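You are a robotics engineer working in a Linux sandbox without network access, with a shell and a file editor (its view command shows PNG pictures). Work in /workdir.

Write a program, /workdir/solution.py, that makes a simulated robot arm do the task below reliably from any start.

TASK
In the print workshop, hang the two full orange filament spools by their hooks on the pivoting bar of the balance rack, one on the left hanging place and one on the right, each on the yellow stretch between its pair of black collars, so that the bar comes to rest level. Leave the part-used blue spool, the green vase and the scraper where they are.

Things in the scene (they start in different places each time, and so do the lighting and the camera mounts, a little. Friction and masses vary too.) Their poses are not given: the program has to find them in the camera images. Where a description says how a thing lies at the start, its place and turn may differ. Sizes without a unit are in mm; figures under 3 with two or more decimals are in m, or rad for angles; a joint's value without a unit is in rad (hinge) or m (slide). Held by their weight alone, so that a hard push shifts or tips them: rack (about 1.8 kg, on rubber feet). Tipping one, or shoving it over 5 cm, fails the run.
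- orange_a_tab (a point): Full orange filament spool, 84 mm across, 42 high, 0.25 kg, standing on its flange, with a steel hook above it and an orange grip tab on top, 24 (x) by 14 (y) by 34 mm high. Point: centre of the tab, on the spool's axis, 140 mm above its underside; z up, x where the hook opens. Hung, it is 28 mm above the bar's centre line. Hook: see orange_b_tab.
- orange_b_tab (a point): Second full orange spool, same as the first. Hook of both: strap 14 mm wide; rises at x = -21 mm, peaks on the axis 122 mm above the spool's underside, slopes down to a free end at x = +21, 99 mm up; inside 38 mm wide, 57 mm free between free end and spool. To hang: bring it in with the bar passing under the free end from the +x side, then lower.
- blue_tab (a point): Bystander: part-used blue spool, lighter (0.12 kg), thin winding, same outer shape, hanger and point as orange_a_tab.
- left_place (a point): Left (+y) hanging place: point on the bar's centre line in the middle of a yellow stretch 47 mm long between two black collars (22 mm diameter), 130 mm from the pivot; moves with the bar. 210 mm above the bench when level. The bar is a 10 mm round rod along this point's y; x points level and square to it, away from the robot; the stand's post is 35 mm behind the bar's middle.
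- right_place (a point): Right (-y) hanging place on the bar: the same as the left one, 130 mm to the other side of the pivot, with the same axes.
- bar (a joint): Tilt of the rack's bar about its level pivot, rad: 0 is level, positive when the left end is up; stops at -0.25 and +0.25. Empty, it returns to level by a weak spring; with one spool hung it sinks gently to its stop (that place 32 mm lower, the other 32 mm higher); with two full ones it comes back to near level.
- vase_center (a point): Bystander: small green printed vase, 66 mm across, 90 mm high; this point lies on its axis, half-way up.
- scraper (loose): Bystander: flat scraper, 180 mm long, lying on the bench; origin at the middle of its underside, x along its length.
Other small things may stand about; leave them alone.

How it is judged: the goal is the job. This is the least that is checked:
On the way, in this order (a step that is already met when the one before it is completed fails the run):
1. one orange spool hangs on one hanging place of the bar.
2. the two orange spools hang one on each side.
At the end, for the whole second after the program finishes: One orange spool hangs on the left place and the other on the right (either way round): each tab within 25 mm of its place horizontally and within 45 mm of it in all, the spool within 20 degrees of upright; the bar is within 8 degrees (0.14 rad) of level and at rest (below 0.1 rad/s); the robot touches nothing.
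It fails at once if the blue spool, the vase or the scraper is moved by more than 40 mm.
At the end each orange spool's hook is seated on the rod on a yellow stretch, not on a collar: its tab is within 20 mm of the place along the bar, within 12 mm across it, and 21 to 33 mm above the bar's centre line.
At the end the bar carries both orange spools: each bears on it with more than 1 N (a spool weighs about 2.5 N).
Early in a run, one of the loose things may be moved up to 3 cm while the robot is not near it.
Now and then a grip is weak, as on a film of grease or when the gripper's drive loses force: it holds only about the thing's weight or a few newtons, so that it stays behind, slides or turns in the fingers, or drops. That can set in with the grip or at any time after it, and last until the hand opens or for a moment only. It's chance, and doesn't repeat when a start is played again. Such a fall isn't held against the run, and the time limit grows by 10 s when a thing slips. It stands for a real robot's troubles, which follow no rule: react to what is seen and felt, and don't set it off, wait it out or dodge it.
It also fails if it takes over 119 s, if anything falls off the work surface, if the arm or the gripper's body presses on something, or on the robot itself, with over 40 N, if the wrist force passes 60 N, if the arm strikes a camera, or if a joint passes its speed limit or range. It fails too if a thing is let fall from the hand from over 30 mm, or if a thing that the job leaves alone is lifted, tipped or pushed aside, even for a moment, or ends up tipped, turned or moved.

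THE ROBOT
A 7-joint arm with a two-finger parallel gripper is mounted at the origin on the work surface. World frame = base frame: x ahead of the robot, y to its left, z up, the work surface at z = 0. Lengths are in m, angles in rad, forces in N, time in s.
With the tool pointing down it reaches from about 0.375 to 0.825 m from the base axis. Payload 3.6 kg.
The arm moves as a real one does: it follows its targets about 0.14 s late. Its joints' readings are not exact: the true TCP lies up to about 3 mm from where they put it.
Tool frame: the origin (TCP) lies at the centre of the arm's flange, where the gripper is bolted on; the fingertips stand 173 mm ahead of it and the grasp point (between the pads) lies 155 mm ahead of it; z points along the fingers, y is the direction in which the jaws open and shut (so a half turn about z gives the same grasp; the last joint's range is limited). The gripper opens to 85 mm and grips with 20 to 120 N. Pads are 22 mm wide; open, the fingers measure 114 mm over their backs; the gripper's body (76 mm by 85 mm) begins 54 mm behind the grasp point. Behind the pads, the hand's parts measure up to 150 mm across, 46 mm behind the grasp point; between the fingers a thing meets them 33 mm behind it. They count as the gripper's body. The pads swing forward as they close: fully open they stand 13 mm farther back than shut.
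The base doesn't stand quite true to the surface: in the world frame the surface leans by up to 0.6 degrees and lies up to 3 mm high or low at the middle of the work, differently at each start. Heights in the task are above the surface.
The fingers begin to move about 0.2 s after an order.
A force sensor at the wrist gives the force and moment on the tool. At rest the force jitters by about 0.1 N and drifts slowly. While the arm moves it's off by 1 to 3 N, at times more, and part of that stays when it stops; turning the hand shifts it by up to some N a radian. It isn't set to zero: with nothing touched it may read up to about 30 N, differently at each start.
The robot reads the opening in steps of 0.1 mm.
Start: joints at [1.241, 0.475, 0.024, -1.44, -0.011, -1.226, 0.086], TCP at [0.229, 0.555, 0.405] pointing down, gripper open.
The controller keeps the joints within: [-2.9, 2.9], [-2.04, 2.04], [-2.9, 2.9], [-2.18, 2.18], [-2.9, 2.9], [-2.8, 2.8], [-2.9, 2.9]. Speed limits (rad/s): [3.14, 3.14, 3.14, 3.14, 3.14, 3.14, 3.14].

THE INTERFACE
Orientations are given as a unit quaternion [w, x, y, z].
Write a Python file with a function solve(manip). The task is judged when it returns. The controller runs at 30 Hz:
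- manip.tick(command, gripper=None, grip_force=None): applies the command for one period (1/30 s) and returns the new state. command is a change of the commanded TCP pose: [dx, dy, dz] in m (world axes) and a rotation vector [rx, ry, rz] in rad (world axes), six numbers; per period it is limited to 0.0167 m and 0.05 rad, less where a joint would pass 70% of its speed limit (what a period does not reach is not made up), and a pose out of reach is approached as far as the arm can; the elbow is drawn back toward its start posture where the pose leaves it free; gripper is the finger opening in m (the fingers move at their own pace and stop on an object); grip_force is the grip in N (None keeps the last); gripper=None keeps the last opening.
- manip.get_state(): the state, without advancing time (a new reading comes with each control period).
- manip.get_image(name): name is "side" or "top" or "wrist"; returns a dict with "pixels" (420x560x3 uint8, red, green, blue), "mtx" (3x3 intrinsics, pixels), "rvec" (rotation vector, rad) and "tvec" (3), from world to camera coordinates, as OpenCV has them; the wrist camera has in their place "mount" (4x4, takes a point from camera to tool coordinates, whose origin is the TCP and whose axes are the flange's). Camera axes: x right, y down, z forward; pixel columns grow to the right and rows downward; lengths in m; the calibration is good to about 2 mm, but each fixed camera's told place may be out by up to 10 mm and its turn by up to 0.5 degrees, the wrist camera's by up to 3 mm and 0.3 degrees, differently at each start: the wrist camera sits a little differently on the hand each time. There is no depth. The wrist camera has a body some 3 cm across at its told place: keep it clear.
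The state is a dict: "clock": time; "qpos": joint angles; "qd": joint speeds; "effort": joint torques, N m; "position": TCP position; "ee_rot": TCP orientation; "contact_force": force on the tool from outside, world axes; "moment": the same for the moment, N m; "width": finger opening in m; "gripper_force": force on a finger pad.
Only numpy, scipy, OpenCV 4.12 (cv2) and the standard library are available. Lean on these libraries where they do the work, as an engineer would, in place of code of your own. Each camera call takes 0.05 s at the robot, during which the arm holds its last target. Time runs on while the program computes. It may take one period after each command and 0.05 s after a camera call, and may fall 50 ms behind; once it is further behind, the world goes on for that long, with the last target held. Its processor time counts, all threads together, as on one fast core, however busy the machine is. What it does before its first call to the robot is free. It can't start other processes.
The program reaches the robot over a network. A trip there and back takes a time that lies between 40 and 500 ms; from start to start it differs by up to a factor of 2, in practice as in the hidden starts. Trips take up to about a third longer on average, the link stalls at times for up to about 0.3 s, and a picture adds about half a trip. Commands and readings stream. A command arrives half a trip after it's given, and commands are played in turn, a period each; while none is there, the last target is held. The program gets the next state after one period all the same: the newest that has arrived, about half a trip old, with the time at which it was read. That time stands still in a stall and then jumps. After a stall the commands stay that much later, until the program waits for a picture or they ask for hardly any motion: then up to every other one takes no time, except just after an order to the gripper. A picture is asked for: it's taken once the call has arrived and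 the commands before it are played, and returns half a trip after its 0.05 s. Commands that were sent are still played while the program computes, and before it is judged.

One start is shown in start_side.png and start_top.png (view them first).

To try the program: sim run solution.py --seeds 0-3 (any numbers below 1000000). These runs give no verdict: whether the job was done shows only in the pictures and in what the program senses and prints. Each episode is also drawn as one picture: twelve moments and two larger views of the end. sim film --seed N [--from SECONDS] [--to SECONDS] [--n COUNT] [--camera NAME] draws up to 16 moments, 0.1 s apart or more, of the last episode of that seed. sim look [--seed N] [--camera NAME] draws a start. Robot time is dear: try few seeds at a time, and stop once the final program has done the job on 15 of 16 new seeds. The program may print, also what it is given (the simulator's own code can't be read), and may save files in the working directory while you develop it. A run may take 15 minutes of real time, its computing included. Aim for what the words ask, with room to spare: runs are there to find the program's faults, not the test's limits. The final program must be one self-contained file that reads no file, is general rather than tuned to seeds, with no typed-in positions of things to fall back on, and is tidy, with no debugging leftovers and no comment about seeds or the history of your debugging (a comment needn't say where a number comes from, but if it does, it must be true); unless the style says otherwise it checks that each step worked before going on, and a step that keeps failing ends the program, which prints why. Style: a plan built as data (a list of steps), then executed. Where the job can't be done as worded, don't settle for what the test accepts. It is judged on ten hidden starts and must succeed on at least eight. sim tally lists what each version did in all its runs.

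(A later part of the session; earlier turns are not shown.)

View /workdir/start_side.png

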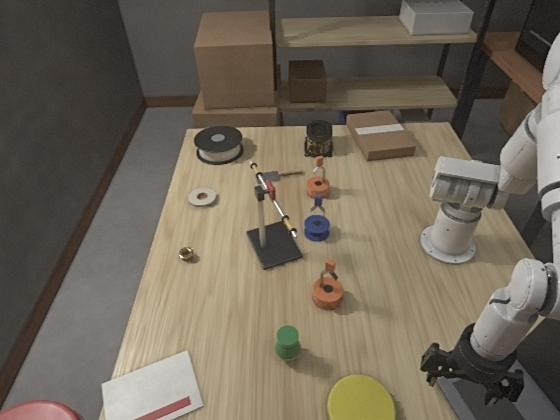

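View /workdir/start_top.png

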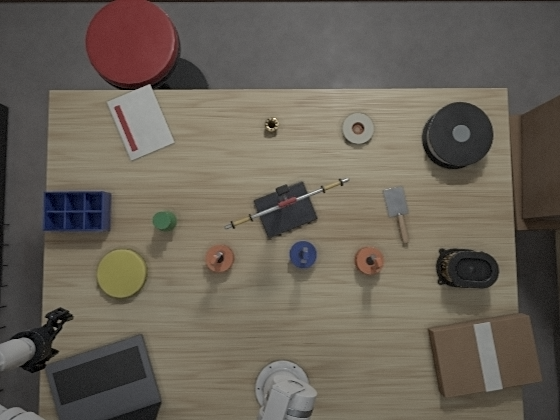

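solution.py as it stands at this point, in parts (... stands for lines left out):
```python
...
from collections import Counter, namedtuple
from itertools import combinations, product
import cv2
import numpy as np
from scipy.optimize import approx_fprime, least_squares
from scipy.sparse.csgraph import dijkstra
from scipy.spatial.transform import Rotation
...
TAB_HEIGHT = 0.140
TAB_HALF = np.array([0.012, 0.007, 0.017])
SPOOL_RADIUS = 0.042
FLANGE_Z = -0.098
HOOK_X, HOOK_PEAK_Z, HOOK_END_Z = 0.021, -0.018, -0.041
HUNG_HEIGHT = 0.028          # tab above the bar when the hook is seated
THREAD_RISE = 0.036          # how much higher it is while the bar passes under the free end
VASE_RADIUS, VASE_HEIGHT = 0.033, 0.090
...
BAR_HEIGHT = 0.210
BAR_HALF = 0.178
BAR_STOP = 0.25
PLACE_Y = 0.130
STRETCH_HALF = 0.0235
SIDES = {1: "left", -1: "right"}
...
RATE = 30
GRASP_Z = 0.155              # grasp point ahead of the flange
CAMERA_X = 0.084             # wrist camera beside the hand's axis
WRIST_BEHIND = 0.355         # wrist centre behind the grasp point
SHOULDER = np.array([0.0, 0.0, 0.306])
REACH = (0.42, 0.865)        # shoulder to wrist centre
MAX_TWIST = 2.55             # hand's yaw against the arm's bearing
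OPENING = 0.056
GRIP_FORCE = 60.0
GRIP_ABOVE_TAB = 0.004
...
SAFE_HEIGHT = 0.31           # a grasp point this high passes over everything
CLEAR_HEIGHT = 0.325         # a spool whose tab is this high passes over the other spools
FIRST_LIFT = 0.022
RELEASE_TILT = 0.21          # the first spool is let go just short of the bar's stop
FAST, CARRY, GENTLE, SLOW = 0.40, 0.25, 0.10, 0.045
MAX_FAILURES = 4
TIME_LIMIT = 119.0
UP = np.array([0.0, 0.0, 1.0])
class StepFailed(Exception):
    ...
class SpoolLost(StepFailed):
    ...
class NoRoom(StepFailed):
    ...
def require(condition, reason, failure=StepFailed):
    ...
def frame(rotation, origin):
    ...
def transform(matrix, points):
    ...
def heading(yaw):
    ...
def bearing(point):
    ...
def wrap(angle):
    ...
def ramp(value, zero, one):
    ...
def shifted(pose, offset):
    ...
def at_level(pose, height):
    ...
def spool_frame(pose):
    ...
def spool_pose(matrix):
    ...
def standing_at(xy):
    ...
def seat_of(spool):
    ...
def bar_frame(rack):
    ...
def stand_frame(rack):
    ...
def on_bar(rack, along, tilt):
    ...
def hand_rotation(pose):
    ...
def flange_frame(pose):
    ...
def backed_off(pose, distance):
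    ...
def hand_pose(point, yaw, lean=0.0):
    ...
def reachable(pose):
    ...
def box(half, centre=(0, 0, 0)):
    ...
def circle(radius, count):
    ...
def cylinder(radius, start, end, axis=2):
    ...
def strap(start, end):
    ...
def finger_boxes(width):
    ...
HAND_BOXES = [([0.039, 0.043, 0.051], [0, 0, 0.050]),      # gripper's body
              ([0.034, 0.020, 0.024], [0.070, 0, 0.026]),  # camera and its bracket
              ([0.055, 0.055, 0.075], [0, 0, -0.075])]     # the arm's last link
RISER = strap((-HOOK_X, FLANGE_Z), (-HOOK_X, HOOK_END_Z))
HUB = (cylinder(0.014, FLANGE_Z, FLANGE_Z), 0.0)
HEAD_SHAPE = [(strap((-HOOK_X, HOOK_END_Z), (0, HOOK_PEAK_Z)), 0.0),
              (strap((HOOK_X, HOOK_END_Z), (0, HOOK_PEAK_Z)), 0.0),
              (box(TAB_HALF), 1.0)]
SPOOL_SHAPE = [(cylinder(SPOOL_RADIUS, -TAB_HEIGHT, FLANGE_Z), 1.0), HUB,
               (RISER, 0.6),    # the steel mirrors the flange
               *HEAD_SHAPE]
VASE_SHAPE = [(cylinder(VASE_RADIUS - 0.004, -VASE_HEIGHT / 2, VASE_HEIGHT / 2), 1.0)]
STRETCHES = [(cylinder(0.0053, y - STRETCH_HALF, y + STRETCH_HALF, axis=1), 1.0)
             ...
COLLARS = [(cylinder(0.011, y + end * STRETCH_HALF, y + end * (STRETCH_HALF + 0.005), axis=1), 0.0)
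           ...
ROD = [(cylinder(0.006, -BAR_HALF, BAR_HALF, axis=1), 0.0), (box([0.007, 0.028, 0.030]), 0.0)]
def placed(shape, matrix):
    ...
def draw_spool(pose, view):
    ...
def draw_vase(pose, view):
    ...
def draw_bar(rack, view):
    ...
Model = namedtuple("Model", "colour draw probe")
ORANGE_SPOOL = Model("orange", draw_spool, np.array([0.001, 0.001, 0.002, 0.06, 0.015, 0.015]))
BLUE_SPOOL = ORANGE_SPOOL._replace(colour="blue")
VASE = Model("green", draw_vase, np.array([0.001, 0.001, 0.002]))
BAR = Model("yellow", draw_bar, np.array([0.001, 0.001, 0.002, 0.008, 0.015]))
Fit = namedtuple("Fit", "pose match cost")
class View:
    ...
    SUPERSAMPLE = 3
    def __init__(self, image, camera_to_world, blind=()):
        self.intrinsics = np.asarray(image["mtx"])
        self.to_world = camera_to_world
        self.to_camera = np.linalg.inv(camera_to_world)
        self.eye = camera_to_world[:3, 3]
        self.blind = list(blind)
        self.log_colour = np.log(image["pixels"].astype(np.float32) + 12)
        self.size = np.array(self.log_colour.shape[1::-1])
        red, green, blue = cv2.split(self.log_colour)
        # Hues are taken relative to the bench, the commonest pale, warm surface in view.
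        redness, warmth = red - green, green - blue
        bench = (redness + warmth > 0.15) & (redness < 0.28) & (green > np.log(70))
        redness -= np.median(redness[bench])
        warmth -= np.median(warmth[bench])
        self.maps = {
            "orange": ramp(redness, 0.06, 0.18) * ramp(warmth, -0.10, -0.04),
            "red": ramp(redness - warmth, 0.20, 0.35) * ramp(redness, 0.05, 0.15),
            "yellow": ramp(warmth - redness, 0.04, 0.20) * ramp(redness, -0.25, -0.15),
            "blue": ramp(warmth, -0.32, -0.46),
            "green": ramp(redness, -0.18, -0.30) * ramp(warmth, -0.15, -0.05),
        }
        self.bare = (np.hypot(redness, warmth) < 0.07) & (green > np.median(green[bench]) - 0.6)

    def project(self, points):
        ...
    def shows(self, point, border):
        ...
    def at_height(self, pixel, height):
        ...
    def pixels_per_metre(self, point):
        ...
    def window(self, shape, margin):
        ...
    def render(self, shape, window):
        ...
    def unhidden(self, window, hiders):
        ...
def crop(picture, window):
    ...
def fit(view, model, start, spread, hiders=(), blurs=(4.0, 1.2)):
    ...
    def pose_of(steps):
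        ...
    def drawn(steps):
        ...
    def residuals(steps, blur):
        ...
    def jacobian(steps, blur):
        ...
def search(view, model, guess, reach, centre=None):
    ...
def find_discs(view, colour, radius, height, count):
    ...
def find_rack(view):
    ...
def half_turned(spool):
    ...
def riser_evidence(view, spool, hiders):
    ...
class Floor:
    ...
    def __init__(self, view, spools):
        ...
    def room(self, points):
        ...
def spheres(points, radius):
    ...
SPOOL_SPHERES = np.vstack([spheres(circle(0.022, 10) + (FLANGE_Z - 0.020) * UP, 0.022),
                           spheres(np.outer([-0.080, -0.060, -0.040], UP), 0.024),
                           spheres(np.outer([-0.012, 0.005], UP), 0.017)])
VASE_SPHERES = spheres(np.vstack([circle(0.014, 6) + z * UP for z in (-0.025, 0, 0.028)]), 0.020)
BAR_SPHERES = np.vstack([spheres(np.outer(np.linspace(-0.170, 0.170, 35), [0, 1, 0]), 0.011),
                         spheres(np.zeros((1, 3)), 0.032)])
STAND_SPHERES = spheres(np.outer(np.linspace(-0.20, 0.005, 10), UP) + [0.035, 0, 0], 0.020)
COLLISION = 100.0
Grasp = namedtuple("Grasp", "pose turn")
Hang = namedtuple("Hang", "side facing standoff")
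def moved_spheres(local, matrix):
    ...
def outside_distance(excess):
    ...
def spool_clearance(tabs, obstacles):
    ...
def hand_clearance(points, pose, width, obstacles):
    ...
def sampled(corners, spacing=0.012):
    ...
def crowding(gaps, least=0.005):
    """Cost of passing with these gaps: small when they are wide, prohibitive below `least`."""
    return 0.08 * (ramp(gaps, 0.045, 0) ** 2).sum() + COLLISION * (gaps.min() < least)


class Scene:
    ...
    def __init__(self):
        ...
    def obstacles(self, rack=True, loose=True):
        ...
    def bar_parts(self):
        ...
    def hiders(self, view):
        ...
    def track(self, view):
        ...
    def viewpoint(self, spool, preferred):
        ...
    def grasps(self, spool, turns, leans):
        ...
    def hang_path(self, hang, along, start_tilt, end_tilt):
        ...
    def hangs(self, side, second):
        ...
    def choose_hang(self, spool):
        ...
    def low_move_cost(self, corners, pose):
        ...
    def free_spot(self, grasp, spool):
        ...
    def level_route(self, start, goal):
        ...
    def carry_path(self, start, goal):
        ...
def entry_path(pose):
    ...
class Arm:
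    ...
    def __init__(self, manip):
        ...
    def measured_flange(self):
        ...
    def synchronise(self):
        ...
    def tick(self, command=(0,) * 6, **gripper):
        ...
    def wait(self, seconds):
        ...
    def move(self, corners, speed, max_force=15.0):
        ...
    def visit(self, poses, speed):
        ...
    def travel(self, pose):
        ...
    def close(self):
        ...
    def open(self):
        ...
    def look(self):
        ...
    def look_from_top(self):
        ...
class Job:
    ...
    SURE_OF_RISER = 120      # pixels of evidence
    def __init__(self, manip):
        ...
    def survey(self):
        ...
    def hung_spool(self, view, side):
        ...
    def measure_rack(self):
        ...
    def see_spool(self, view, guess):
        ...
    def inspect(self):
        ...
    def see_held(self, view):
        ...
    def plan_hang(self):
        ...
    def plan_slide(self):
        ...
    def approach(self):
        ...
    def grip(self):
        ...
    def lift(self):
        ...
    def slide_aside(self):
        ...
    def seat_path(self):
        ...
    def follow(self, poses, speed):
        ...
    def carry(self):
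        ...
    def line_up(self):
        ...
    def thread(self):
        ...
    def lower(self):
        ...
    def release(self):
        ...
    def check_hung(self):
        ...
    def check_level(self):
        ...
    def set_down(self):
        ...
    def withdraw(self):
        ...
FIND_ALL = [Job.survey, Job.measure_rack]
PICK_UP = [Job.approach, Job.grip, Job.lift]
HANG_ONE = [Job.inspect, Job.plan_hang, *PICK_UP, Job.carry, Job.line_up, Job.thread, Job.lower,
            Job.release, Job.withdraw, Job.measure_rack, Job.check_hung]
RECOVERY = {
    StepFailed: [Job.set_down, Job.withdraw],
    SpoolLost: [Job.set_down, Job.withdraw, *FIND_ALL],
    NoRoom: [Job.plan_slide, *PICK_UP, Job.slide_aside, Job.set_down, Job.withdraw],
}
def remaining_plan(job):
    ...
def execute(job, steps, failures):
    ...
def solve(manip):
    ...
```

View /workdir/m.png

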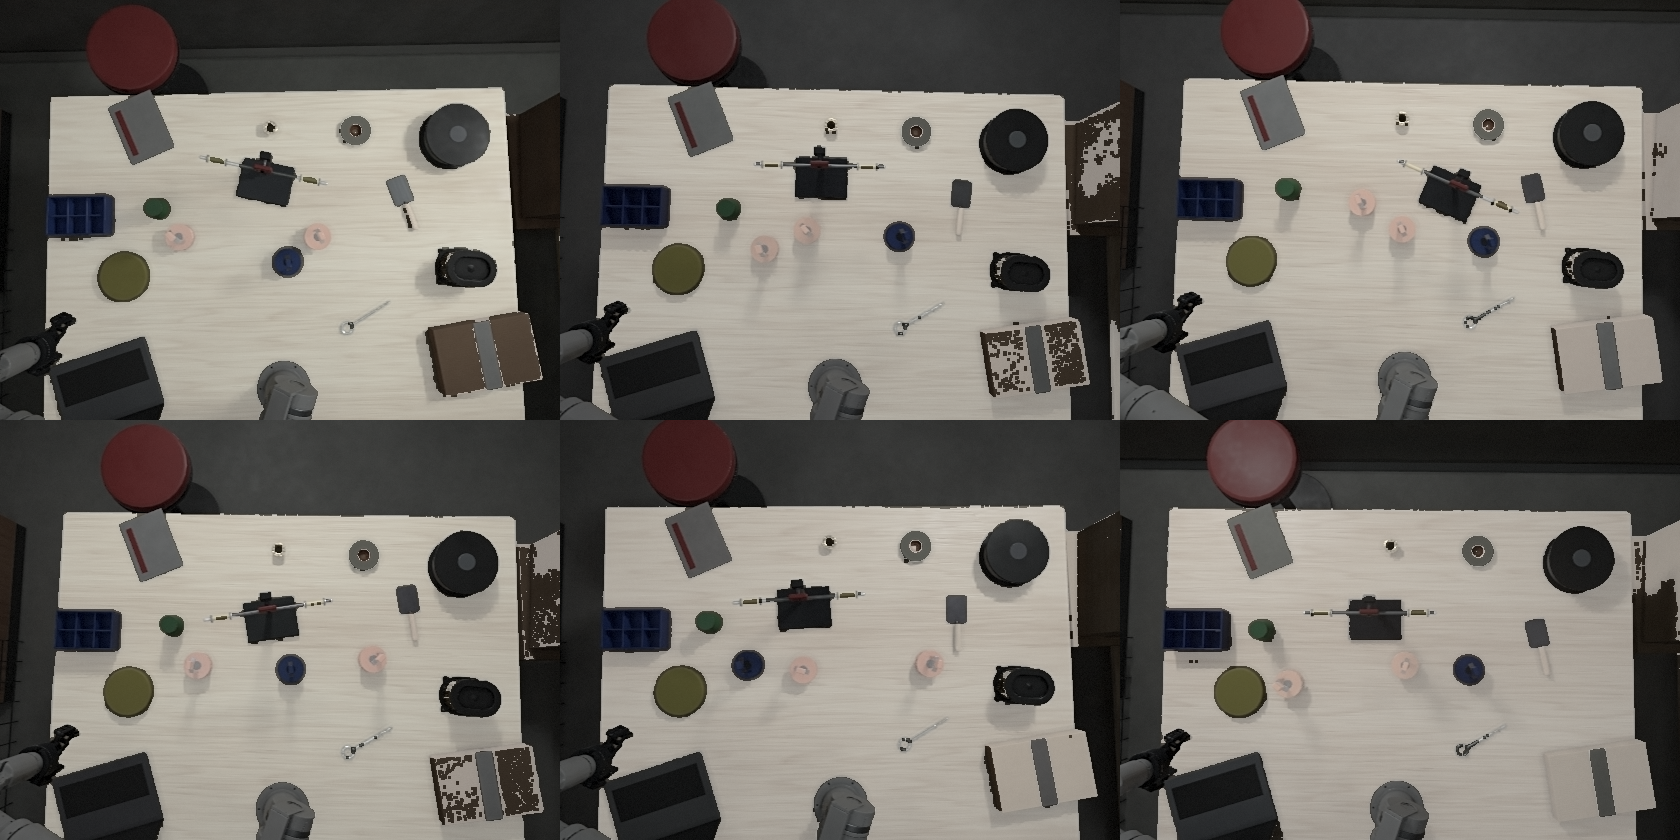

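```bash
cd /workdir; python3 - <<'E'
s=open('solution.py').read()
s=s.replace("return 0.08 * (ramp(gaps, 0.045, 0) ** 2).sum() + COLLISION * (gaps.min() < least)","tightness = ramp(gaps, 0.045, 0) ** 2\n    return 0.04 * tightness.sum() + 2 * tightness.max() ** 2 + COLLISION * (gaps.min() < least)")
s=s.replace("self.bare = (np.hypot(redness, warmth) < 0.07) & (green > np.median(green[bench]) - 0.6)","self.bare = (np.hypot(1.7 * redness, warmth) < 0.07) & (green > np.median(green[bench]) - 0.6)")
open('solution.py','w').write(s)
E
python3 dev/t4.py | grep -E "gap0.0[012]|f3|STUCK|NOP"; cp m.png floor.png; python3 dev/mk.py; time sim run dev/run.py --seeds 0
```

```text
3 3 side1 f0 so0.07 exit0.00 h0.278 via0 gap0.033 dyaw-2.3 | side-1 f3 so0.1 exit0.00 h0.310 via3 gap0.047 dyaw0.2 | 0.17
11 3 side-1 f3 so0.1 exit0.00 h0.278 via0 gap0.037 dyaw1.4 | side1 f0 so0.1 exit0.00 h0.310 via0 gap0.055 dyaw1.5 | 0.17
13 3 side-1 f0 so0.1 exit0.00 h0.278 via0 gap0.056 dyaw1.3 | side1 f0 so0.07 exit0.00 h0.329 via0 gap0.018 dyaw0.6 | 0.16
15 3 side-1 f0 so0.1 exit0.00 h0.278 via0 gap0.056 dyaw-0.8 | NOPATH 0.16
16 3 slide[0.043 0.025] lean0.0 side1 f3 so0.1 exit0.00 h0.278 via0 gap0.052 dyaw2.9 | side-1 f0 so0.1 exit0.00 h0.310 via0 gap0.047 dyaw1.2 | 0.25
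18 3 side1 f0 so0.1 exit0.00 h0.278 via0 gap0.021 dyaw-1.2 | side-1 f0 so0.1 exit0.00 h0.310 via0 gap0.042 dyaw-1.0 | 0.19
21 3 side1 f0 so0.1 exit0.00 h0.278 via0 gap0.038 dyaw-0.6 | side-1 f3 so0.1 exit0.00 h0.310 via2 gap0.055 dyaw-2.5 | 0.18
24 3 side1 f0 so0.07 exit0.00 h0.329 via1 gap0.017 dyaw-0.6 | side-1 f0 so0.1 exit0.00 h0.310 via0 gap0.055 dyaw0.9 | 0.17
27 3 slide[0.043 0.025] lean0.8 side1 f3 so0.1 exit0.00 h0.278 via0 gap0.056 dyaw-1.2 | side-1 f0 so0.1 exit0.00 h0.310 via0 gap0.055 dyaw-0.4 | 0.26
30 3 side1 f3 so0.1 exit0.00 h0.278 via0 gap0.046 dyaw1.2 | side-1 f0 so0.1 exit0.00 h0.310 via0 gap0.055 dyaw3.0 | 0.17
32 3 side-1 f0 so0.07 exit0.00 h0.278 via0 gap0.025 dyaw0.2 | side1 f0 so0.1 exit0.00 h0.310 via0 gap0.055 dyaw-1.9 | 0.16
seed 0: ran (90.18 s, 2.48 s of it while the program computed)
  peaks (forces smoothed over 0.04 s; joint_speed as a share of its limit): {'wrist_N': 16.74, 'joint_speed': 0.37}
  printed:
      0.0 measure_rack rack [ 0.5855 -0.1348  0.2159 -0.3903 -0.0001] 
      5.1 inspect [ 0.3888 -0.2745  0.1399 -0.1977  0.0067  0.0009] ev 209
      7.3 plan_hang Hang(side=-1, facing=0.0, standoff=0.1) turn -1.57
      7.3 approach [ 0.3898 -0.2735  0.1364 -0.1391 -0.0035  0.0008] ev 456
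     11.1 grip w 0.0232 f 60.5
     13.4 lift inhand [ -0.5   0.1 157.2] ypr [-0.141 -0.011  0.   ]
     16.7 line_up inhand [ -0.9   0.2 157.4] ypr [-0.392 -0.01  -0.   ] rack [ 0.5819 -0.1342]
     17.9 thread inhand [ -0.4   0.7 157.1] ypr [-0.396 -0.007 -0.003]
     25.0 measure_rack rack [ 0.5863 -0.1347  0.2153 -0.4151  0.2977] -1:[   2.1 -135.2    5.3] rp[0.06 0.02]
     28.4 inspect [ 0.431  -0.0421  0.1402  1.4447  0.0086 -0.0093] ev 463
     32.0 plan_hang Hang(side=1, facing=0.0, standoff=0.1) turn -1.57
     32.0 approach [ 0.4319 -0.0415  0.1396  1.387   0.003  -0.01  ] ev 690
     34.6 grip w 0.0231 f 59.7
     36.9 lift inhand [  0.1   0.2 157.3] ypr [ 1.363 -0.002 -0.003]
     42.4 line_up inhand [ -2.7   0.4 160.2] ypr [-0.409 -0.017 -0.007] rack [ 0.5844 -0.1306]
     43.6 thread inhand [ -2.9   0.5 160.8] ypr [-0.43  -0.019 -0.005]
     51.0 measure_rack rack [ 0.5848 -0.136   0.2145 -0.4107  0.0731] 1:[ -4.4 142.4 -15.2] rp[ 0.02 -0.01] -1:[   4.  -134.2    8.8] rp[0.01 0.03]
    54.2 s, check_hung: the left hook is not seated on its yellow stretch
     58.3 measure_rack rack [ 0.5839 -0.1371  0.2142 -0.4109  0.0678] 1:[ -4.2 142.5 -13. ] rp[ 0.02 -0.01] -1:[   4.8 -133.8    9.5] rp[0.   0.03]
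    64.9 s, check_level: the left hook is not seated on its yellow stretch
     69.0 measure_rack rack [ 0.5842 -0.1359  0.2135 -0.4121  0.0756] 1:[ -5.  143.3 -14.8] rp[ 0.02 -0.01] -1:[   5.3 -133.4   11.2] rp[0.   0.03]
    75.7 s, check_level: the left hook is not seated on its yellow stretch
     79.8 measure_rack rack [ 0.5838 -0.1359  0.213  -0.4112  0.0764] 1:[ -4.4 143.2 -13.7] rp[ 0.02 -0.01] -1:[   3.5 -136.4    6.9] rp[0.02 0.02]
    Both spools hang; the bar rests 3.2 degrees off level.
    log dev/d/r214523438_95485.pkl
seed 0 drawn, picture: /workdir/pics/film_2_0.png
1 run

real	1m57.383s
user	0m0.032s
sys	0m0.005s
```

View /workdir/pics/film_2_0.png

```bash
cd /workdir; cat > dev/show.py <<'E'
import sys,pickle; sys.path.insert(0,'.')
from solution import *
np.set_printoptions(precision=4,suppress=True,linewidth=170)
MOD={'orange':ORANGE_SPOOL,'blue':BLUE_SPOOL,'green':VASE,'yellow':BAR}
def load(f): return pickle.load(open(f,'rb'))
def view(L,i):
    n,im,T,b=L['views'][i]; v=View(im,T,b); v.px=im['pixels']; return v
def over(v,shapes,S=1.0):
    im=cv2.resize(v.px[...,::-1],None,fx=S,fy=S,interpolation=cv2.INTER_CUBIC)
    for p,_ in shapes: cv2.polylines(im,[cv2.convexHull(np.round(((v.project(p)+.5)*S-.5)*8).astype(np.int32))],True,(255,255,0),1,cv2.LINE_AA,3)
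    return im
def sheet(ts,cols,name='m.png'):
    while len(ts)%cols: ts.append(ts[0]*0)
    cv2.imwrite(name,np.vstack([np.hstack(ts[k:k+cols]) for k in range(0,len(ts),cols)]))
def forces(L,names,every=3):
    for n,s,p in L['states'][::every]:
        if n in names: print(n,round(s['clock'],2),np.array(s['position']),np.round(s['contact_force'],1),np.round(s['moment'],2),round(s['width'],4),round(s['gripper_force'],1))
if __name__=='__main__':
    L=load(sys.argv[1]); idx=[int(a) for a in sys.argv[3:]] or range(1,len(L['views'])); S=float(sys.argv[2]); ts=[]
    for i in idx:
        v=view(L,i); fs=[f for f in L['fits'] if f[0]==i and (f[8][-1]<2 or f[1] in('blue','green'))]
        for f in fs: print(i,L['views'][i][0],f[1],f[3],round(f[4],2),round(f[5],1))
        im=over(v,[p for f in fs for p in MOD[f[1]].draw(f[3],v)],S); cv2.putText(im,f"{i} {L['views'][i][0]}",(5,20),0,.7,(0,0,255),2); ts.append(im)
    sheet(ts,max(1,int(3.05/S)))
E
python3 dev/show.py dev/d/r214523438_95485.pkl 1 1 2 3 4 5 6 7 8 10 11 12 13
python3 -c "
import sys; sys.path.insert(0,'dev')
from show import *
L=load('dev/d/r214523438_95485.pkl'); forces(L,['lower','release','thread'])"
```

View /workdir/m.png

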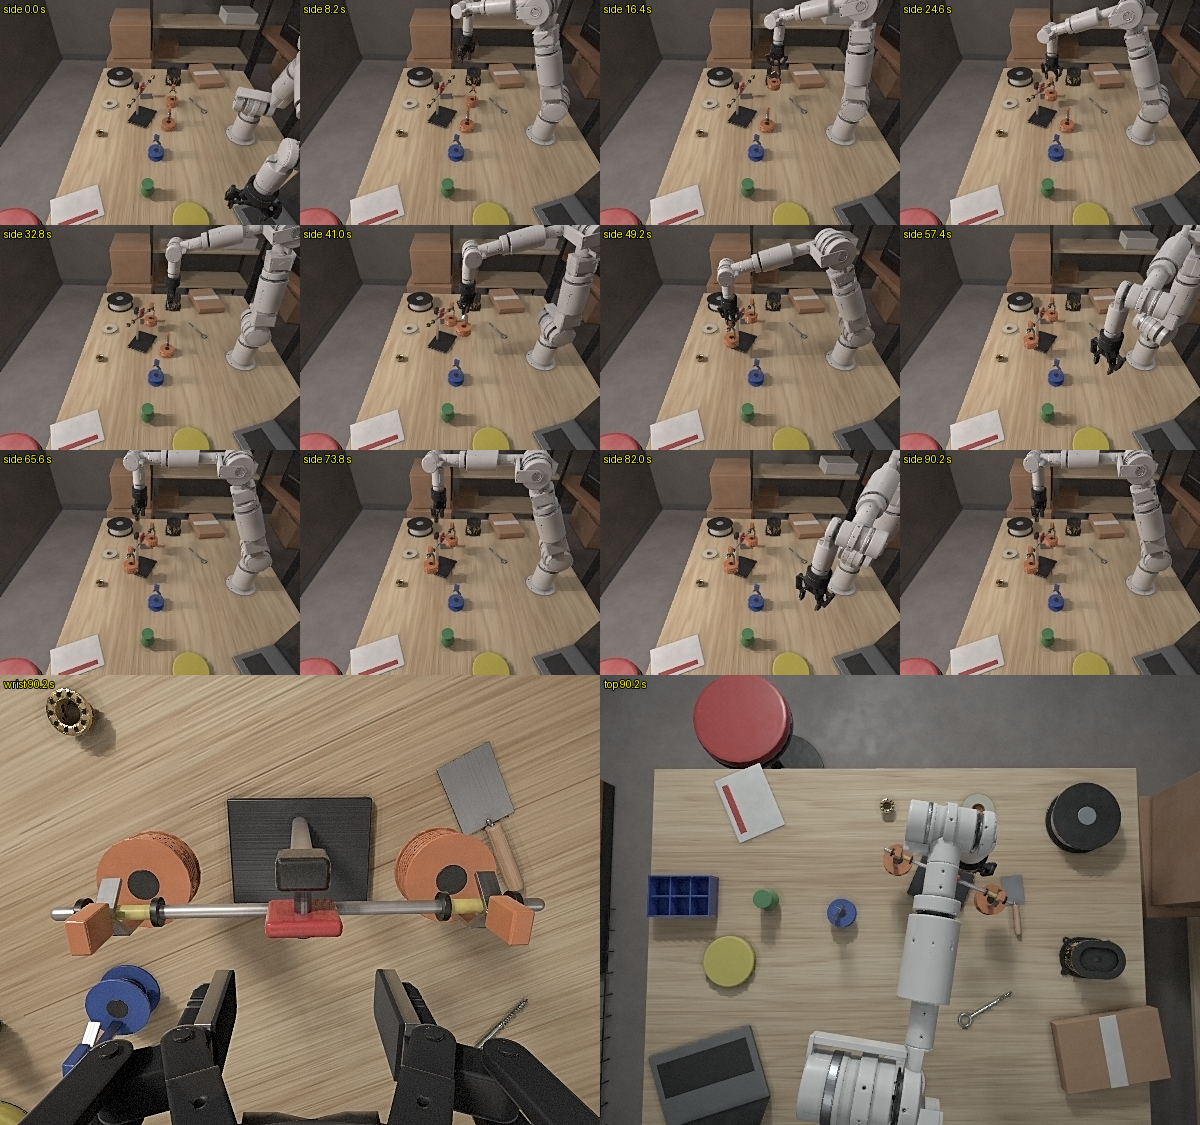

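```text
1 measure_rack yellow [ 0.5855 -0.1348  0.2159 -0.3903 -0.0001] 0.97 13.1
1 measure_rack blue [0.4913 0.1677 0.14   0.     0.     0.    ] 0.98 0.0
2 inspect orange [ 0.3888 -0.2745  0.1399 -0.1977  0.0067  0.0009] 0.95 10.2
3 approach orange [ 0.3898 -0.2735  0.1364 -0.1391 -0.0035  0.0008] 0.96 27.4
4 lift orange [ 0.3898 -0.2731  0.1611 -0.141  -0.0108  0.0002] 0.98 15.8
5 line_up orange [ 0.4439 -0.2163  0.2798 -0.3918 -0.0098 -0.0004] 0.98 20.9
5 line_up yellow [ 0.5819 -0.1342  0.2159 -0.3903 -0.0001] 0.93 6.3
6 thread orange [ 0.532  -0.2545  0.28   -0.3959 -0.0067 -0.003 ] 0.97 14.9
7 measure_rack orange [ 0.5459 -0.2496  0.2293 -0.5616  0.0126  0.0574] 0.81 86.9
7 measure_rack orange [ 0.5353 -0.2571  0.2086 -0.4655  0.0612  0.0238] 0.95 9.5
7 measure_rack yellow [ 0.5863 -0.1347  0.2153 -0.4151  0.2977] 0.96 4.7
7 measure_rack blue [0.4923 0.1658 0.14   0.     0.     0.    ] 0.98 0.3
8 inspect blue [0.4946 0.164  0.14   0.     0.     0.    ] 0.83 84.5
8 inspect orange [ 0.4311 -0.0418  0.1397  1.4363  0.0016 -0.0111] 0.98 12.7
10 approach orange [ 0.4319 -0.0415  0.1396  1.387   0.003  -0.01  ] 0.97 23.2
11 lift orange [ 0.4327 -0.0418  0.1639  1.3625 -0.0021 -0.0033] 0.98 25.4
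12 line_up orange [ 0.5491  0.027   0.316  -0.4086 -0.0168 -0.0072] 0.99 22.5
12 line_up yellow [ 0.5844 -0.1306  0.2153 -0.4151  0.2977] 0.92 25.5
13 thread orange [ 0.6373 -0.0093  0.319  -0.4296 -0.0191 -0.0053] 0.97 18.0
thread 17.98 [ 0.4437 -0.217   0.4371] [  4.1   3.2 -22.4] [0.24 0.01 0.05] 0.0232 59.0
thread 18.07 [ 0.4438 -0.2169  0.4371] [  4.3   3.4 -22.3] [0.25 0.   0.05] 0.0232 59.0
thread 18.18 [ 0.4434 -0.2171  0.4367] [  4.4   2.7 -23. ] [ 0.24 -0.01  0.05] 0.0232 59.0
thread 18.28 [ 0.442  -0.2171  0.4364] [  4.7   3.1 -22.7] [0.24 0.01 0.05] 0.0232 59.1
thread 18.38 [ 0.4412 -0.2171  0.4366] [  4.3   3.3 -21.9] [0.24 0.01 0.05] 0.0232 59.1
thread 18.48 [ 0.4411 -0.2174  0.4365] [  4.6   3.  -22.4] [ 0.22 -0.02  0.05] 0.0232 59.0
thread 18.57 [ 0.443  -0.2184  0.4376] [  4.    3.3 -21.7] [0.22 0.   0.06] 0.0232 59.0
thread 18.68 [ 0.4472 -0.2201  0.438 ] [  4.4   3.5 -22.4] [0.25 0.01 0.05] 0.0232 59.0
thread 18.77 [ 0.4525 -0.2223  0.4378] [  4.3   3.3 -22. ] [0.26 0.01 0.06] 0.0232 59.0
thread 18.88 [ 0.4587 -0.2249  0.4375] [  4.2   3.8 -22.6] [0.23 0.01 0.05] 0.0232 59.0
thread 18.98 [ 0.4661 -0.2279  0.4373] [  4.4   3.  -22.8] [0.24 0.01 0.05] 0.0232 59.0
thread 19.08 [ 0.4734 -0.2309  0.4372] [  3.8   3.2 -22.9] [0.24 0.01 0.05] 0.0232 59.0
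thread 19.18 [ 0.4804 -0.2338  0.4371] [  3.9   3.6 -22.1] [0.25 0.   0.05] 0.0232 59.0
thread 19.27 [ 0.4882 -0.237   0.4371] [  3.7   3.2 -22.6] [0.24 0.   0.05] 0.0232 59.0
thread 19.38 [ 0.4965 -0.2404  0.4371] [  4.2   3.2 -22.8] [ 0.24 -0.    0.05] 0.0232 59.0
thread 19.48 [ 0.5032 -0.2431  0.4371] [  4.    3.1 -22.8] [ 0.24 -0.01  0.06] 0.0232 59.0
thread 19.57 [ 0.5101 -0.246   0.4371] [  4.8   3.2 -22.3] [ 0.25 -0.01  0.05] 0.0232 59.0
thread 19.67 [ 0.5158 -0.2483  0.4371] [  4.2   3.7 -22.9] [ 0.24 -0.01  0.05] 0.0232 59.0
thread 19.77 [ 0.5215 -0.2507  0.4371] [  4.4   3.2 -22.4] [ 0.23 -0.02  0.05] 0.0232 59.0
thread 19.88 [ 0.5261 -0.2526  0.4371] [  4.    3.1 -22.6] [ 0.24 -0.01  0.05] 0.0232 59.0
thread 19.98 [ 0.5292 -0.2539  0.4371] [  4.4   2.9 -22.4] [ 0.24 -0.01  0.05] 0.0232 59.0
thread 20.08 [ 0.5313 -0.2547  0.4371] [  4.4   3.4 -22.7] [ 0.25 -0.01  0.05] 0.0232 59.0
thread 20.18 [ 0.5321 -0.2551  0.4371] [  4.8   3.2 -22.1] [ 0.24 -0.02  0.05] 0.0232 59.0
lower 20.68 [ 0.5325 -0.2552  0.4371] [  4.5   3.2 -22.2] [ 0.24 -0.01  0.06] 0.0232 59.0
lower 20.79 [ 0.5325 -0.2552  0.4371] [  4.5   3.1 -22.5] [0.24 0.   0.05] 0.0232 59.0
lower 20.88 [ 0.5325 -0.2552  0.4371] [  4.4   3.2 -22.3] [ 0.24 -0.    0.05] 0.0232 59.0
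lower 20.98 [ 0.5325 -0.2552  0.4371] [  4.4   3.1 -22.2] [ 0.24 -0.01  0.05] 0.0232 59.0
lower 21.08 [ 0.5325 -0.2552  0.4371] [  4.4   3.1 -22.5] [0.24 0.   0.05] 0.0232 59.0
lower 21.18 [ 0.5326 -0.2552  0.4371] [  4.3   3.6 -22.3] [0.24 0.01 0.05] 0.0232 59.0
lower 21.28 [ 0.5328 -0.2553  0.4367] [  4.5   3.7 -22. ] [ 0.24 -0.02  0.05] 0.0232 59.0
lower 21.39 [ 0.5325 -0.2552  0.4351] [  4.2   3.4 -22. ] [0.25 0.01 0.05] 0.0232 59.0
lower 21.49 [ 0.5324 -0.2551  0.4328] [  4.    3.4 -22.5] [0.25 0.01 0.05] 0.0232 59.0
lower 21.59 [ 0.5324 -0.2551  0.4301] [  4.4   3.3 -22.6] [ 0.24 -0.    0.05] 0.0232 59.0
lower 21.68 [ 0.5324 -0.255   0.4273] [  4.5   3.7 -22.6] [ 0.24 -0.    0.05] 0.0232 59.0
lower 21.78 [ 0.5324 -0.255   0.4241] [  4.8   3.8 -22.2] [ 0.25 -0.01  0.05] 0.0232 59.0
lower 21.89 [ 0.5325 -0.255   0.4204] [  4.3   2.9 -22.4] [0.23 0.   0.05] 0.0232 59.0
lower 21.98 [ 0.5325 -0.255   0.4173] [  4.1   3.3 -22. ] [0.24 0.   0.05] 0.0232 59.0
lower 22.08 [ 0.5325 -0.2549  0.4132] [  4.6   3.  -21.9] [ 0.24 -0.    0.05] 0.0232 59.0
lower 22.18 [ 0.5326 -0.255   0.4096] [  4.3   3.2 -22.4] [ 0.24 -0.    0.05] 0.0232 59.0
lower 22.28 [ 0.5326 -0.255   0.4053] [  4.4   3.3 -22.4] [0.25 0.   0.06] 0.0232 59.0
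lower 22.39 [ 0.5326 -0.255   0.4011] [  4.2   3.6 -22.5] [ 0.24 -0.01  0.05] 0.0232 59.0
lower 22.49 [ 0.5326 -0.255   0.3972] [  4.1   3.3 -22.4] [0.24 0.01 0.05] 0.0232 59.0
lower 22.59 [ 0.5329 -0.2551  0.3935] [  4.1   3.2 -21.5] [ 0.23 -0.02  0.05] 0.0232 59.0
lower 22.68 [ 0.533  -0.2551  0.3903] [  5.3   2.8 -21.6] [ 0.21 -0.2   0.04] 0.0232 59.1
lower 22.78 [ 0.533  -0.2549  0.387 ] [  5.5   2.8 -22. ] [ 0.17 -0.23  0.05] 0.0232 59.1
lower 22.89 [ 0.5331 -0.2543  0.3837] [  5.9   3.4 -21.4] [ 0.15 -0.24  0.05] 0.0232 59.1
lower 22.98 [ 0.5332 -0.2538  0.3812] [  5.1   2.7 -21.7] [ 0.13 -0.24  0.05] 0.0232 59.1
lower 23.08 [ 0.5334 -0.2533  0.3789] [  5.3   2.7 -21.4] [ 0.13 -0.25  0.05] 0.0232 59.1
lower 23.19 [ 0.5335 -0.2528  0.3769] [  5.1   2.9 -21.6] [ 0.18 -0.23  0.05] 0.0232 59.1
lower 23.28 [ 0.5336 -0.2526  0.3756] [  5.1   2.7 -21.6] [ 0.16 -0.21  0.05] 0.0232 59.1
lower 23.38 [ 0.5337 -0.2523  0.3746] [  5.4   2.9 -21.7] [ 0.16 -0.21  0.05] 0.0232 59.1
release 23.48 [ 0.5337 -0.2522  0.3741] [  5.5   3.  -21.8] [ 0.17 -0.2   0.05] 0.0232 59.1
release 23.58 [ 0.5338 -0.2521  0.3739] [  5.5   2.9 -21.9] [ 0.15 -0.19  0.05] 0.0232 59.1
release 23.68 [ 0.5338 -0.2521  0.3739] [  5.    2.5 -21.6] [ 0.12 -0.17  0.04] 0.0232 59.1
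release 23.78 [ 0.5338 -0.252   0.3739] [  5.2   2.7 -21.6] [ 0.12 -0.13  0.05] 0.0232 59.1
release 23.88 [ 0.5339 -0.2519  0.3738] [  4.9   2.8 -21.9] [ 0.12 -0.12  0.05] 0.0232 59.1
release 23.98 [ 0.5339 -0.2518  0.3739] [  4.2   3.2 -19.7] [0.24 0.01 0.05] 0.034 0.0
release 24.09 [ 0.534  -0.2517  0.3738] [  4.5   3.3 -20. ] [0.23 0.   0.06] 0.0501 0.0
thread 43.67 [0.5473 0.0246 0.4762] [  4.6   3.  -22.1] [ 0.24 -0.01  0.05] 0.0231 58.8
thread 43.76 [0.5464 0.0257 0.4775] [  4.1   3.4 -22. ] [0.24 0.01 0.05] 0.0231 58.8
thread 43.86 [0.5453 0.0272 0.479 ] [  4.    3.4 -22.1] [0.25 0.01 0.05] 0.0231 58.8
thread 43.88 [0.5451 0.0274 0.4792] [  4.5   3.  -22.1] [0.26 0.01 0.05] 0.0231 58.8
thread 44.07 [0.5449 0.0278 0.4798] [  4.4   3.1 -22.5] [ 0.25 -0.    0.05] 0.0231 58.8
thread 44.17 [0.5451 0.0269 0.4797] [  4.7   3.3 -22.3] [ 0.23 -0.    0.06] 0.0231 58.8
thread 44.25 [0.5457 0.0264 0.4805] [  4.1   3.3 -22.3] [0.25 0.09 0.05] 0.0231 58.8
thread 44.36 [0.5494 0.0251 0.4813] [  3.5   3.4 -22.6] [0.25 0.03 0.05] 0.0231 58.8
thread 44.47 [0.5547 0.0231 0.4809] [  4.2   3.7 -22.5] [0.26 0.02 0.05] 0.0231 58.8
thread 44.55 [0.5595 0.0212 0.4805] [  4.2   3.  -22.4] [0.25 0.02 0.06] 0.0231 58.8
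thread 44.67 [0.567  0.0181 0.4802] [  4.6   3.2 -22. ] [0.26 0.01 0.06] 0.0231 58.8
thread 44.77 [0.574  0.0151 0.4801] [  4.3   3.4 -22.4] [0.25 0.   0.06] 0.0231 58.8
thread 44.86 [0.5808 0.0121 0.48  ] [  3.8   3.4 -22.2] [0.24 0.01 0.05] 0.0231 58.8
thread 44.97 [0.5891 0.0085 0.48  ] [  4.6   3.2 -22.9] [0.25 0.   0.05] 0.0231 58.8
thread 45.06 [0.5961 0.0054 0.48  ] [  3.8   2.5 -21.6] [0.24 0.   0.04] 0.0231 58.8
thread 45.17 [0.6041 0.0019 0.48  ] [  4.    2.8 -22.3] [ 0.24 -0.01  0.05] 0.0231 58.8
thread 45.26 [ 0.6106 -0.001   0.48  ] [  4.2   3.4 -22.1] [ 0.24 -0.01  0.05] 0.0231 58.8
thread 45.35 [ 0.6166 -0.0036  0.48  ] [  4.5   2.9 -22.1] [0.24 0.   0.05] 0.0231 58.8
thread 45.46 [ 0.6228 -0.0064  0.48  ] [  4.1   3.2 -22.5] [ 0.24 -0.01  0.05] 0.0231 58.8
thread 45.56 [ 0.6277 -0.0085  0.48  ] [  4.    2.5 -22.2] [ 0.24 -0.    0.05] 0.0231 58.8
thread 45.65 [ 0.6312 -0.0101  0.48  ] [  4.3   3.6 -22.7] [ 0.23 -0.01  0.05] 0.0231 58.8
thread 45.76 [ 0.6343 -0.0113  0.48  ] [  4.1   3.5 -22.1] [ 0.24 -0.01  0.05] 0.0231 58.8
thread 45.86 [ 0.6357 -0.0119  0.48  ] [  4.3   3.4 -22.3] [0.24 0.01 0.06] 0.0231 58.8
lower 46.45 [ 0.6366 -0.0121  0.4797] [  4.1   3.4 -22. ] [0.25 0.01 0.05] 0.0231 58.8
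lower 46.56 [ 0.6366 -0.0121  0.4797] [  4.4   3.2 -22.2] [0.25 0.   0.05] 0.0231 58.8
lower 46.65 [ 0.6366 -0.0121  0.4797] [  4.1   3.3 -21.9] [0.25 0.01 0.05] 0.0231 58.8
lower 46.75 [ 0.6367 -0.0121  0.4797] [  4.3   3.4 -22.3] [0.25 0.   0.05] 0.0231 58.8
lower 46.85 [ 0.6365 -0.0121  0.479 ] [  4.4   3.5 -22.3] [ 0.24 -0.    0.05] 0.0231 58.8
lower 46.95 [ 0.6362 -0.0121  0.4782] [  4.1   3.5 -22.4] [0.24 0.01 0.05] 0.0231 58.8
lower 47.06 [ 0.6361 -0.0122  0.4775] [  4.1   3.5 -22.3] [0.25 0.   0.05] 0.0231 58.8
lower 47.14 [ 0.636  -0.0121  0.4764] [  4.2   3.5 -21.8] [ 0.25 -0.    0.05] 0.0231 58.8
lower 47.25 [ 0.636  -0.0121  0.4746] [  4.4   3.6 -22.3] [ 0.24 -0.    0.05] 0.0231 58.8
lower 47.35 [ 0.6359 -0.0121  0.4726] [  4.4   3.3 -22.2] [ 0.24 -0.    0.06] 0.0231 58.8
lower 47.46 [ 0.6358 -0.0121  0.4703] [  4.2   3.5 -21.8] [0.24 0.   0.05] 0.0231 58.8
lower 47.55 [ 0.6357 -0.0121  0.4681] [  4.4   3.4 -22.5] [0.24 0.01 0.05] 0.0231 58.8
lower 47.65 [ 0.6355 -0.0121  0.4655] [  4.    3.1 -22.3] [0.23 0.01 0.05] 0.0231 58.8
lower 47.74 [ 0.6353 -0.0121  0.463 ] [  4.1   3.5 -21.8] [0.25 0.02 0.05] 0.0231 58.8
lower 47.85 [ 0.6355 -0.0121  0.4588] [  4.7   3.3 -22. ] [0.25 0.01 0.05] 0.0231 58.8
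lower 47.95 [ 0.6358 -0.0121  0.4541] [  4.9   3.6 -22.1] [0.25 0.   0.06] 0.0231 58.8
lower 48.06 [ 0.6361 -0.0121  0.4492] [  4.6   3.4 -22.4] [0.24 0.   0.05] 0.0231 58.8
lower 48.15 [ 0.6363 -0.0119  0.4453] [  4.1   3.  -22.3] [0.23 0.01 0.05] 0.0231 58.8
lower 48.25 [ 0.6367 -0.0115  0.4411] [  4.2   2.9 -22.4] [0.24 0.01 0.05] 0.0231 58.8
lower 48.35 [ 0.6371 -0.0111  0.4371] [  4.5   3.4 -22.1] [ 0.25 -0.    0.05] 0.0231 58.8
lower 48.45 [ 0.6378 -0.0108  0.4334] [  6.    2.7 -20.5] [ 0.07 -0.28  0.04] 0.0231 59.0
lower 48.55 [ 0.6381 -0.0109  0.4298] [  5.3   2.7 -19.8] [ 0.11 -0.31  0.05] 0.0231 59.0
lower 48.64 [ 0.6382 -0.0111  0.4263] [  6.3   2.1 -20.2] [ 0.13 -0.35  0.04] 0.0231 59.0
lower 48.76 [ 0.6384 -0.0115  0.4221] [  6.3   2.4 -20.3] [ 0.13 -0.36  0.05] 0.0231 59.0
lower 48.85 [ 0.6385 -0.011   0.4191] [  6.3   0.9 -20.1] [-0.21 -0.44  0.04] 0.0231 59.1
lower 48.95 [ 0.6387 -0.0096  0.4161] [  7.6   0.8 -20. ] [-0.24 -0.56  0.04] 0.0231 59.1
lower 49.05 [ 0.6388 -0.0083  0.4133] [  7.4   0.4 -19.8] [-0.24 -0.59  0.04] 0.0231 59.1
lower 49.15 [ 0.6388 -0.0074  0.4109] [  6.9   1.  -19.4] [-0.23 -0.59  0.04] 0.0231 59.1
lower 49.25 [ 0.6388 -0.0069  0.4089] [  6.9   1.  -19.7] [-0.25 -0.6   0.04] 0.0231 59.1
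lower 49.35 [ 0.6388 -0.0066  0.4072] [  7.    1.5 -19.6] [-0.23 -0.59  0.04] 0.0231 59.1
lower 49.44 [ 0.6388 -0.0064  0.406 ] [  7.2   0.8 -19.4] [-0.22 -0.58  0.05] 0.0231 59.1
lower 49.56 [ 0.6388 -0.0061  0.405 ] [  7.1   1.  -19.6] [-0.22 -0.58  0.04] 0.0231 59.1
release 49.66 [ 0.6388 -0.0058  0.4046] [  7.3   1.1 -20. ] [-0.22 -0.58  0.05] 0.0231 59.1
release 49.76 [ 0.6388 -0.0055  0.4044] [  7.1   1.  -19.7] [-0.22 -0.59  0.05] 0.0231 59.2
release 49.85 [ 0.6389 -0.0053  0.4043] [  7.3   1.2 -19.7] [-0.2  -0.58  0.05] 0.0231 59.2
release 49.95 [ 0.6389 -0.0054  0.4042] [  7.1   1.9 -19.7] [-0.1  -0.59  0.05] 0.0231 59.1
release 50.05 [ 0.6389 -0.0055  0.4041] [  7.4   2.5 -19.9] [ 0.03 -0.6   0.06] 0.0231 59.1
release 50.14 [ 0.6387 -0.0055  0.4037] [  4.3   3.3 -19.8] [0.23 0.   0.05] 0.0327 0.0
release 50.25 [ 0.6387 -0.0054  0.4037] [  4.5   3.1 -19.6] [0.23 0.   0.05] 0.0489 0.0
```

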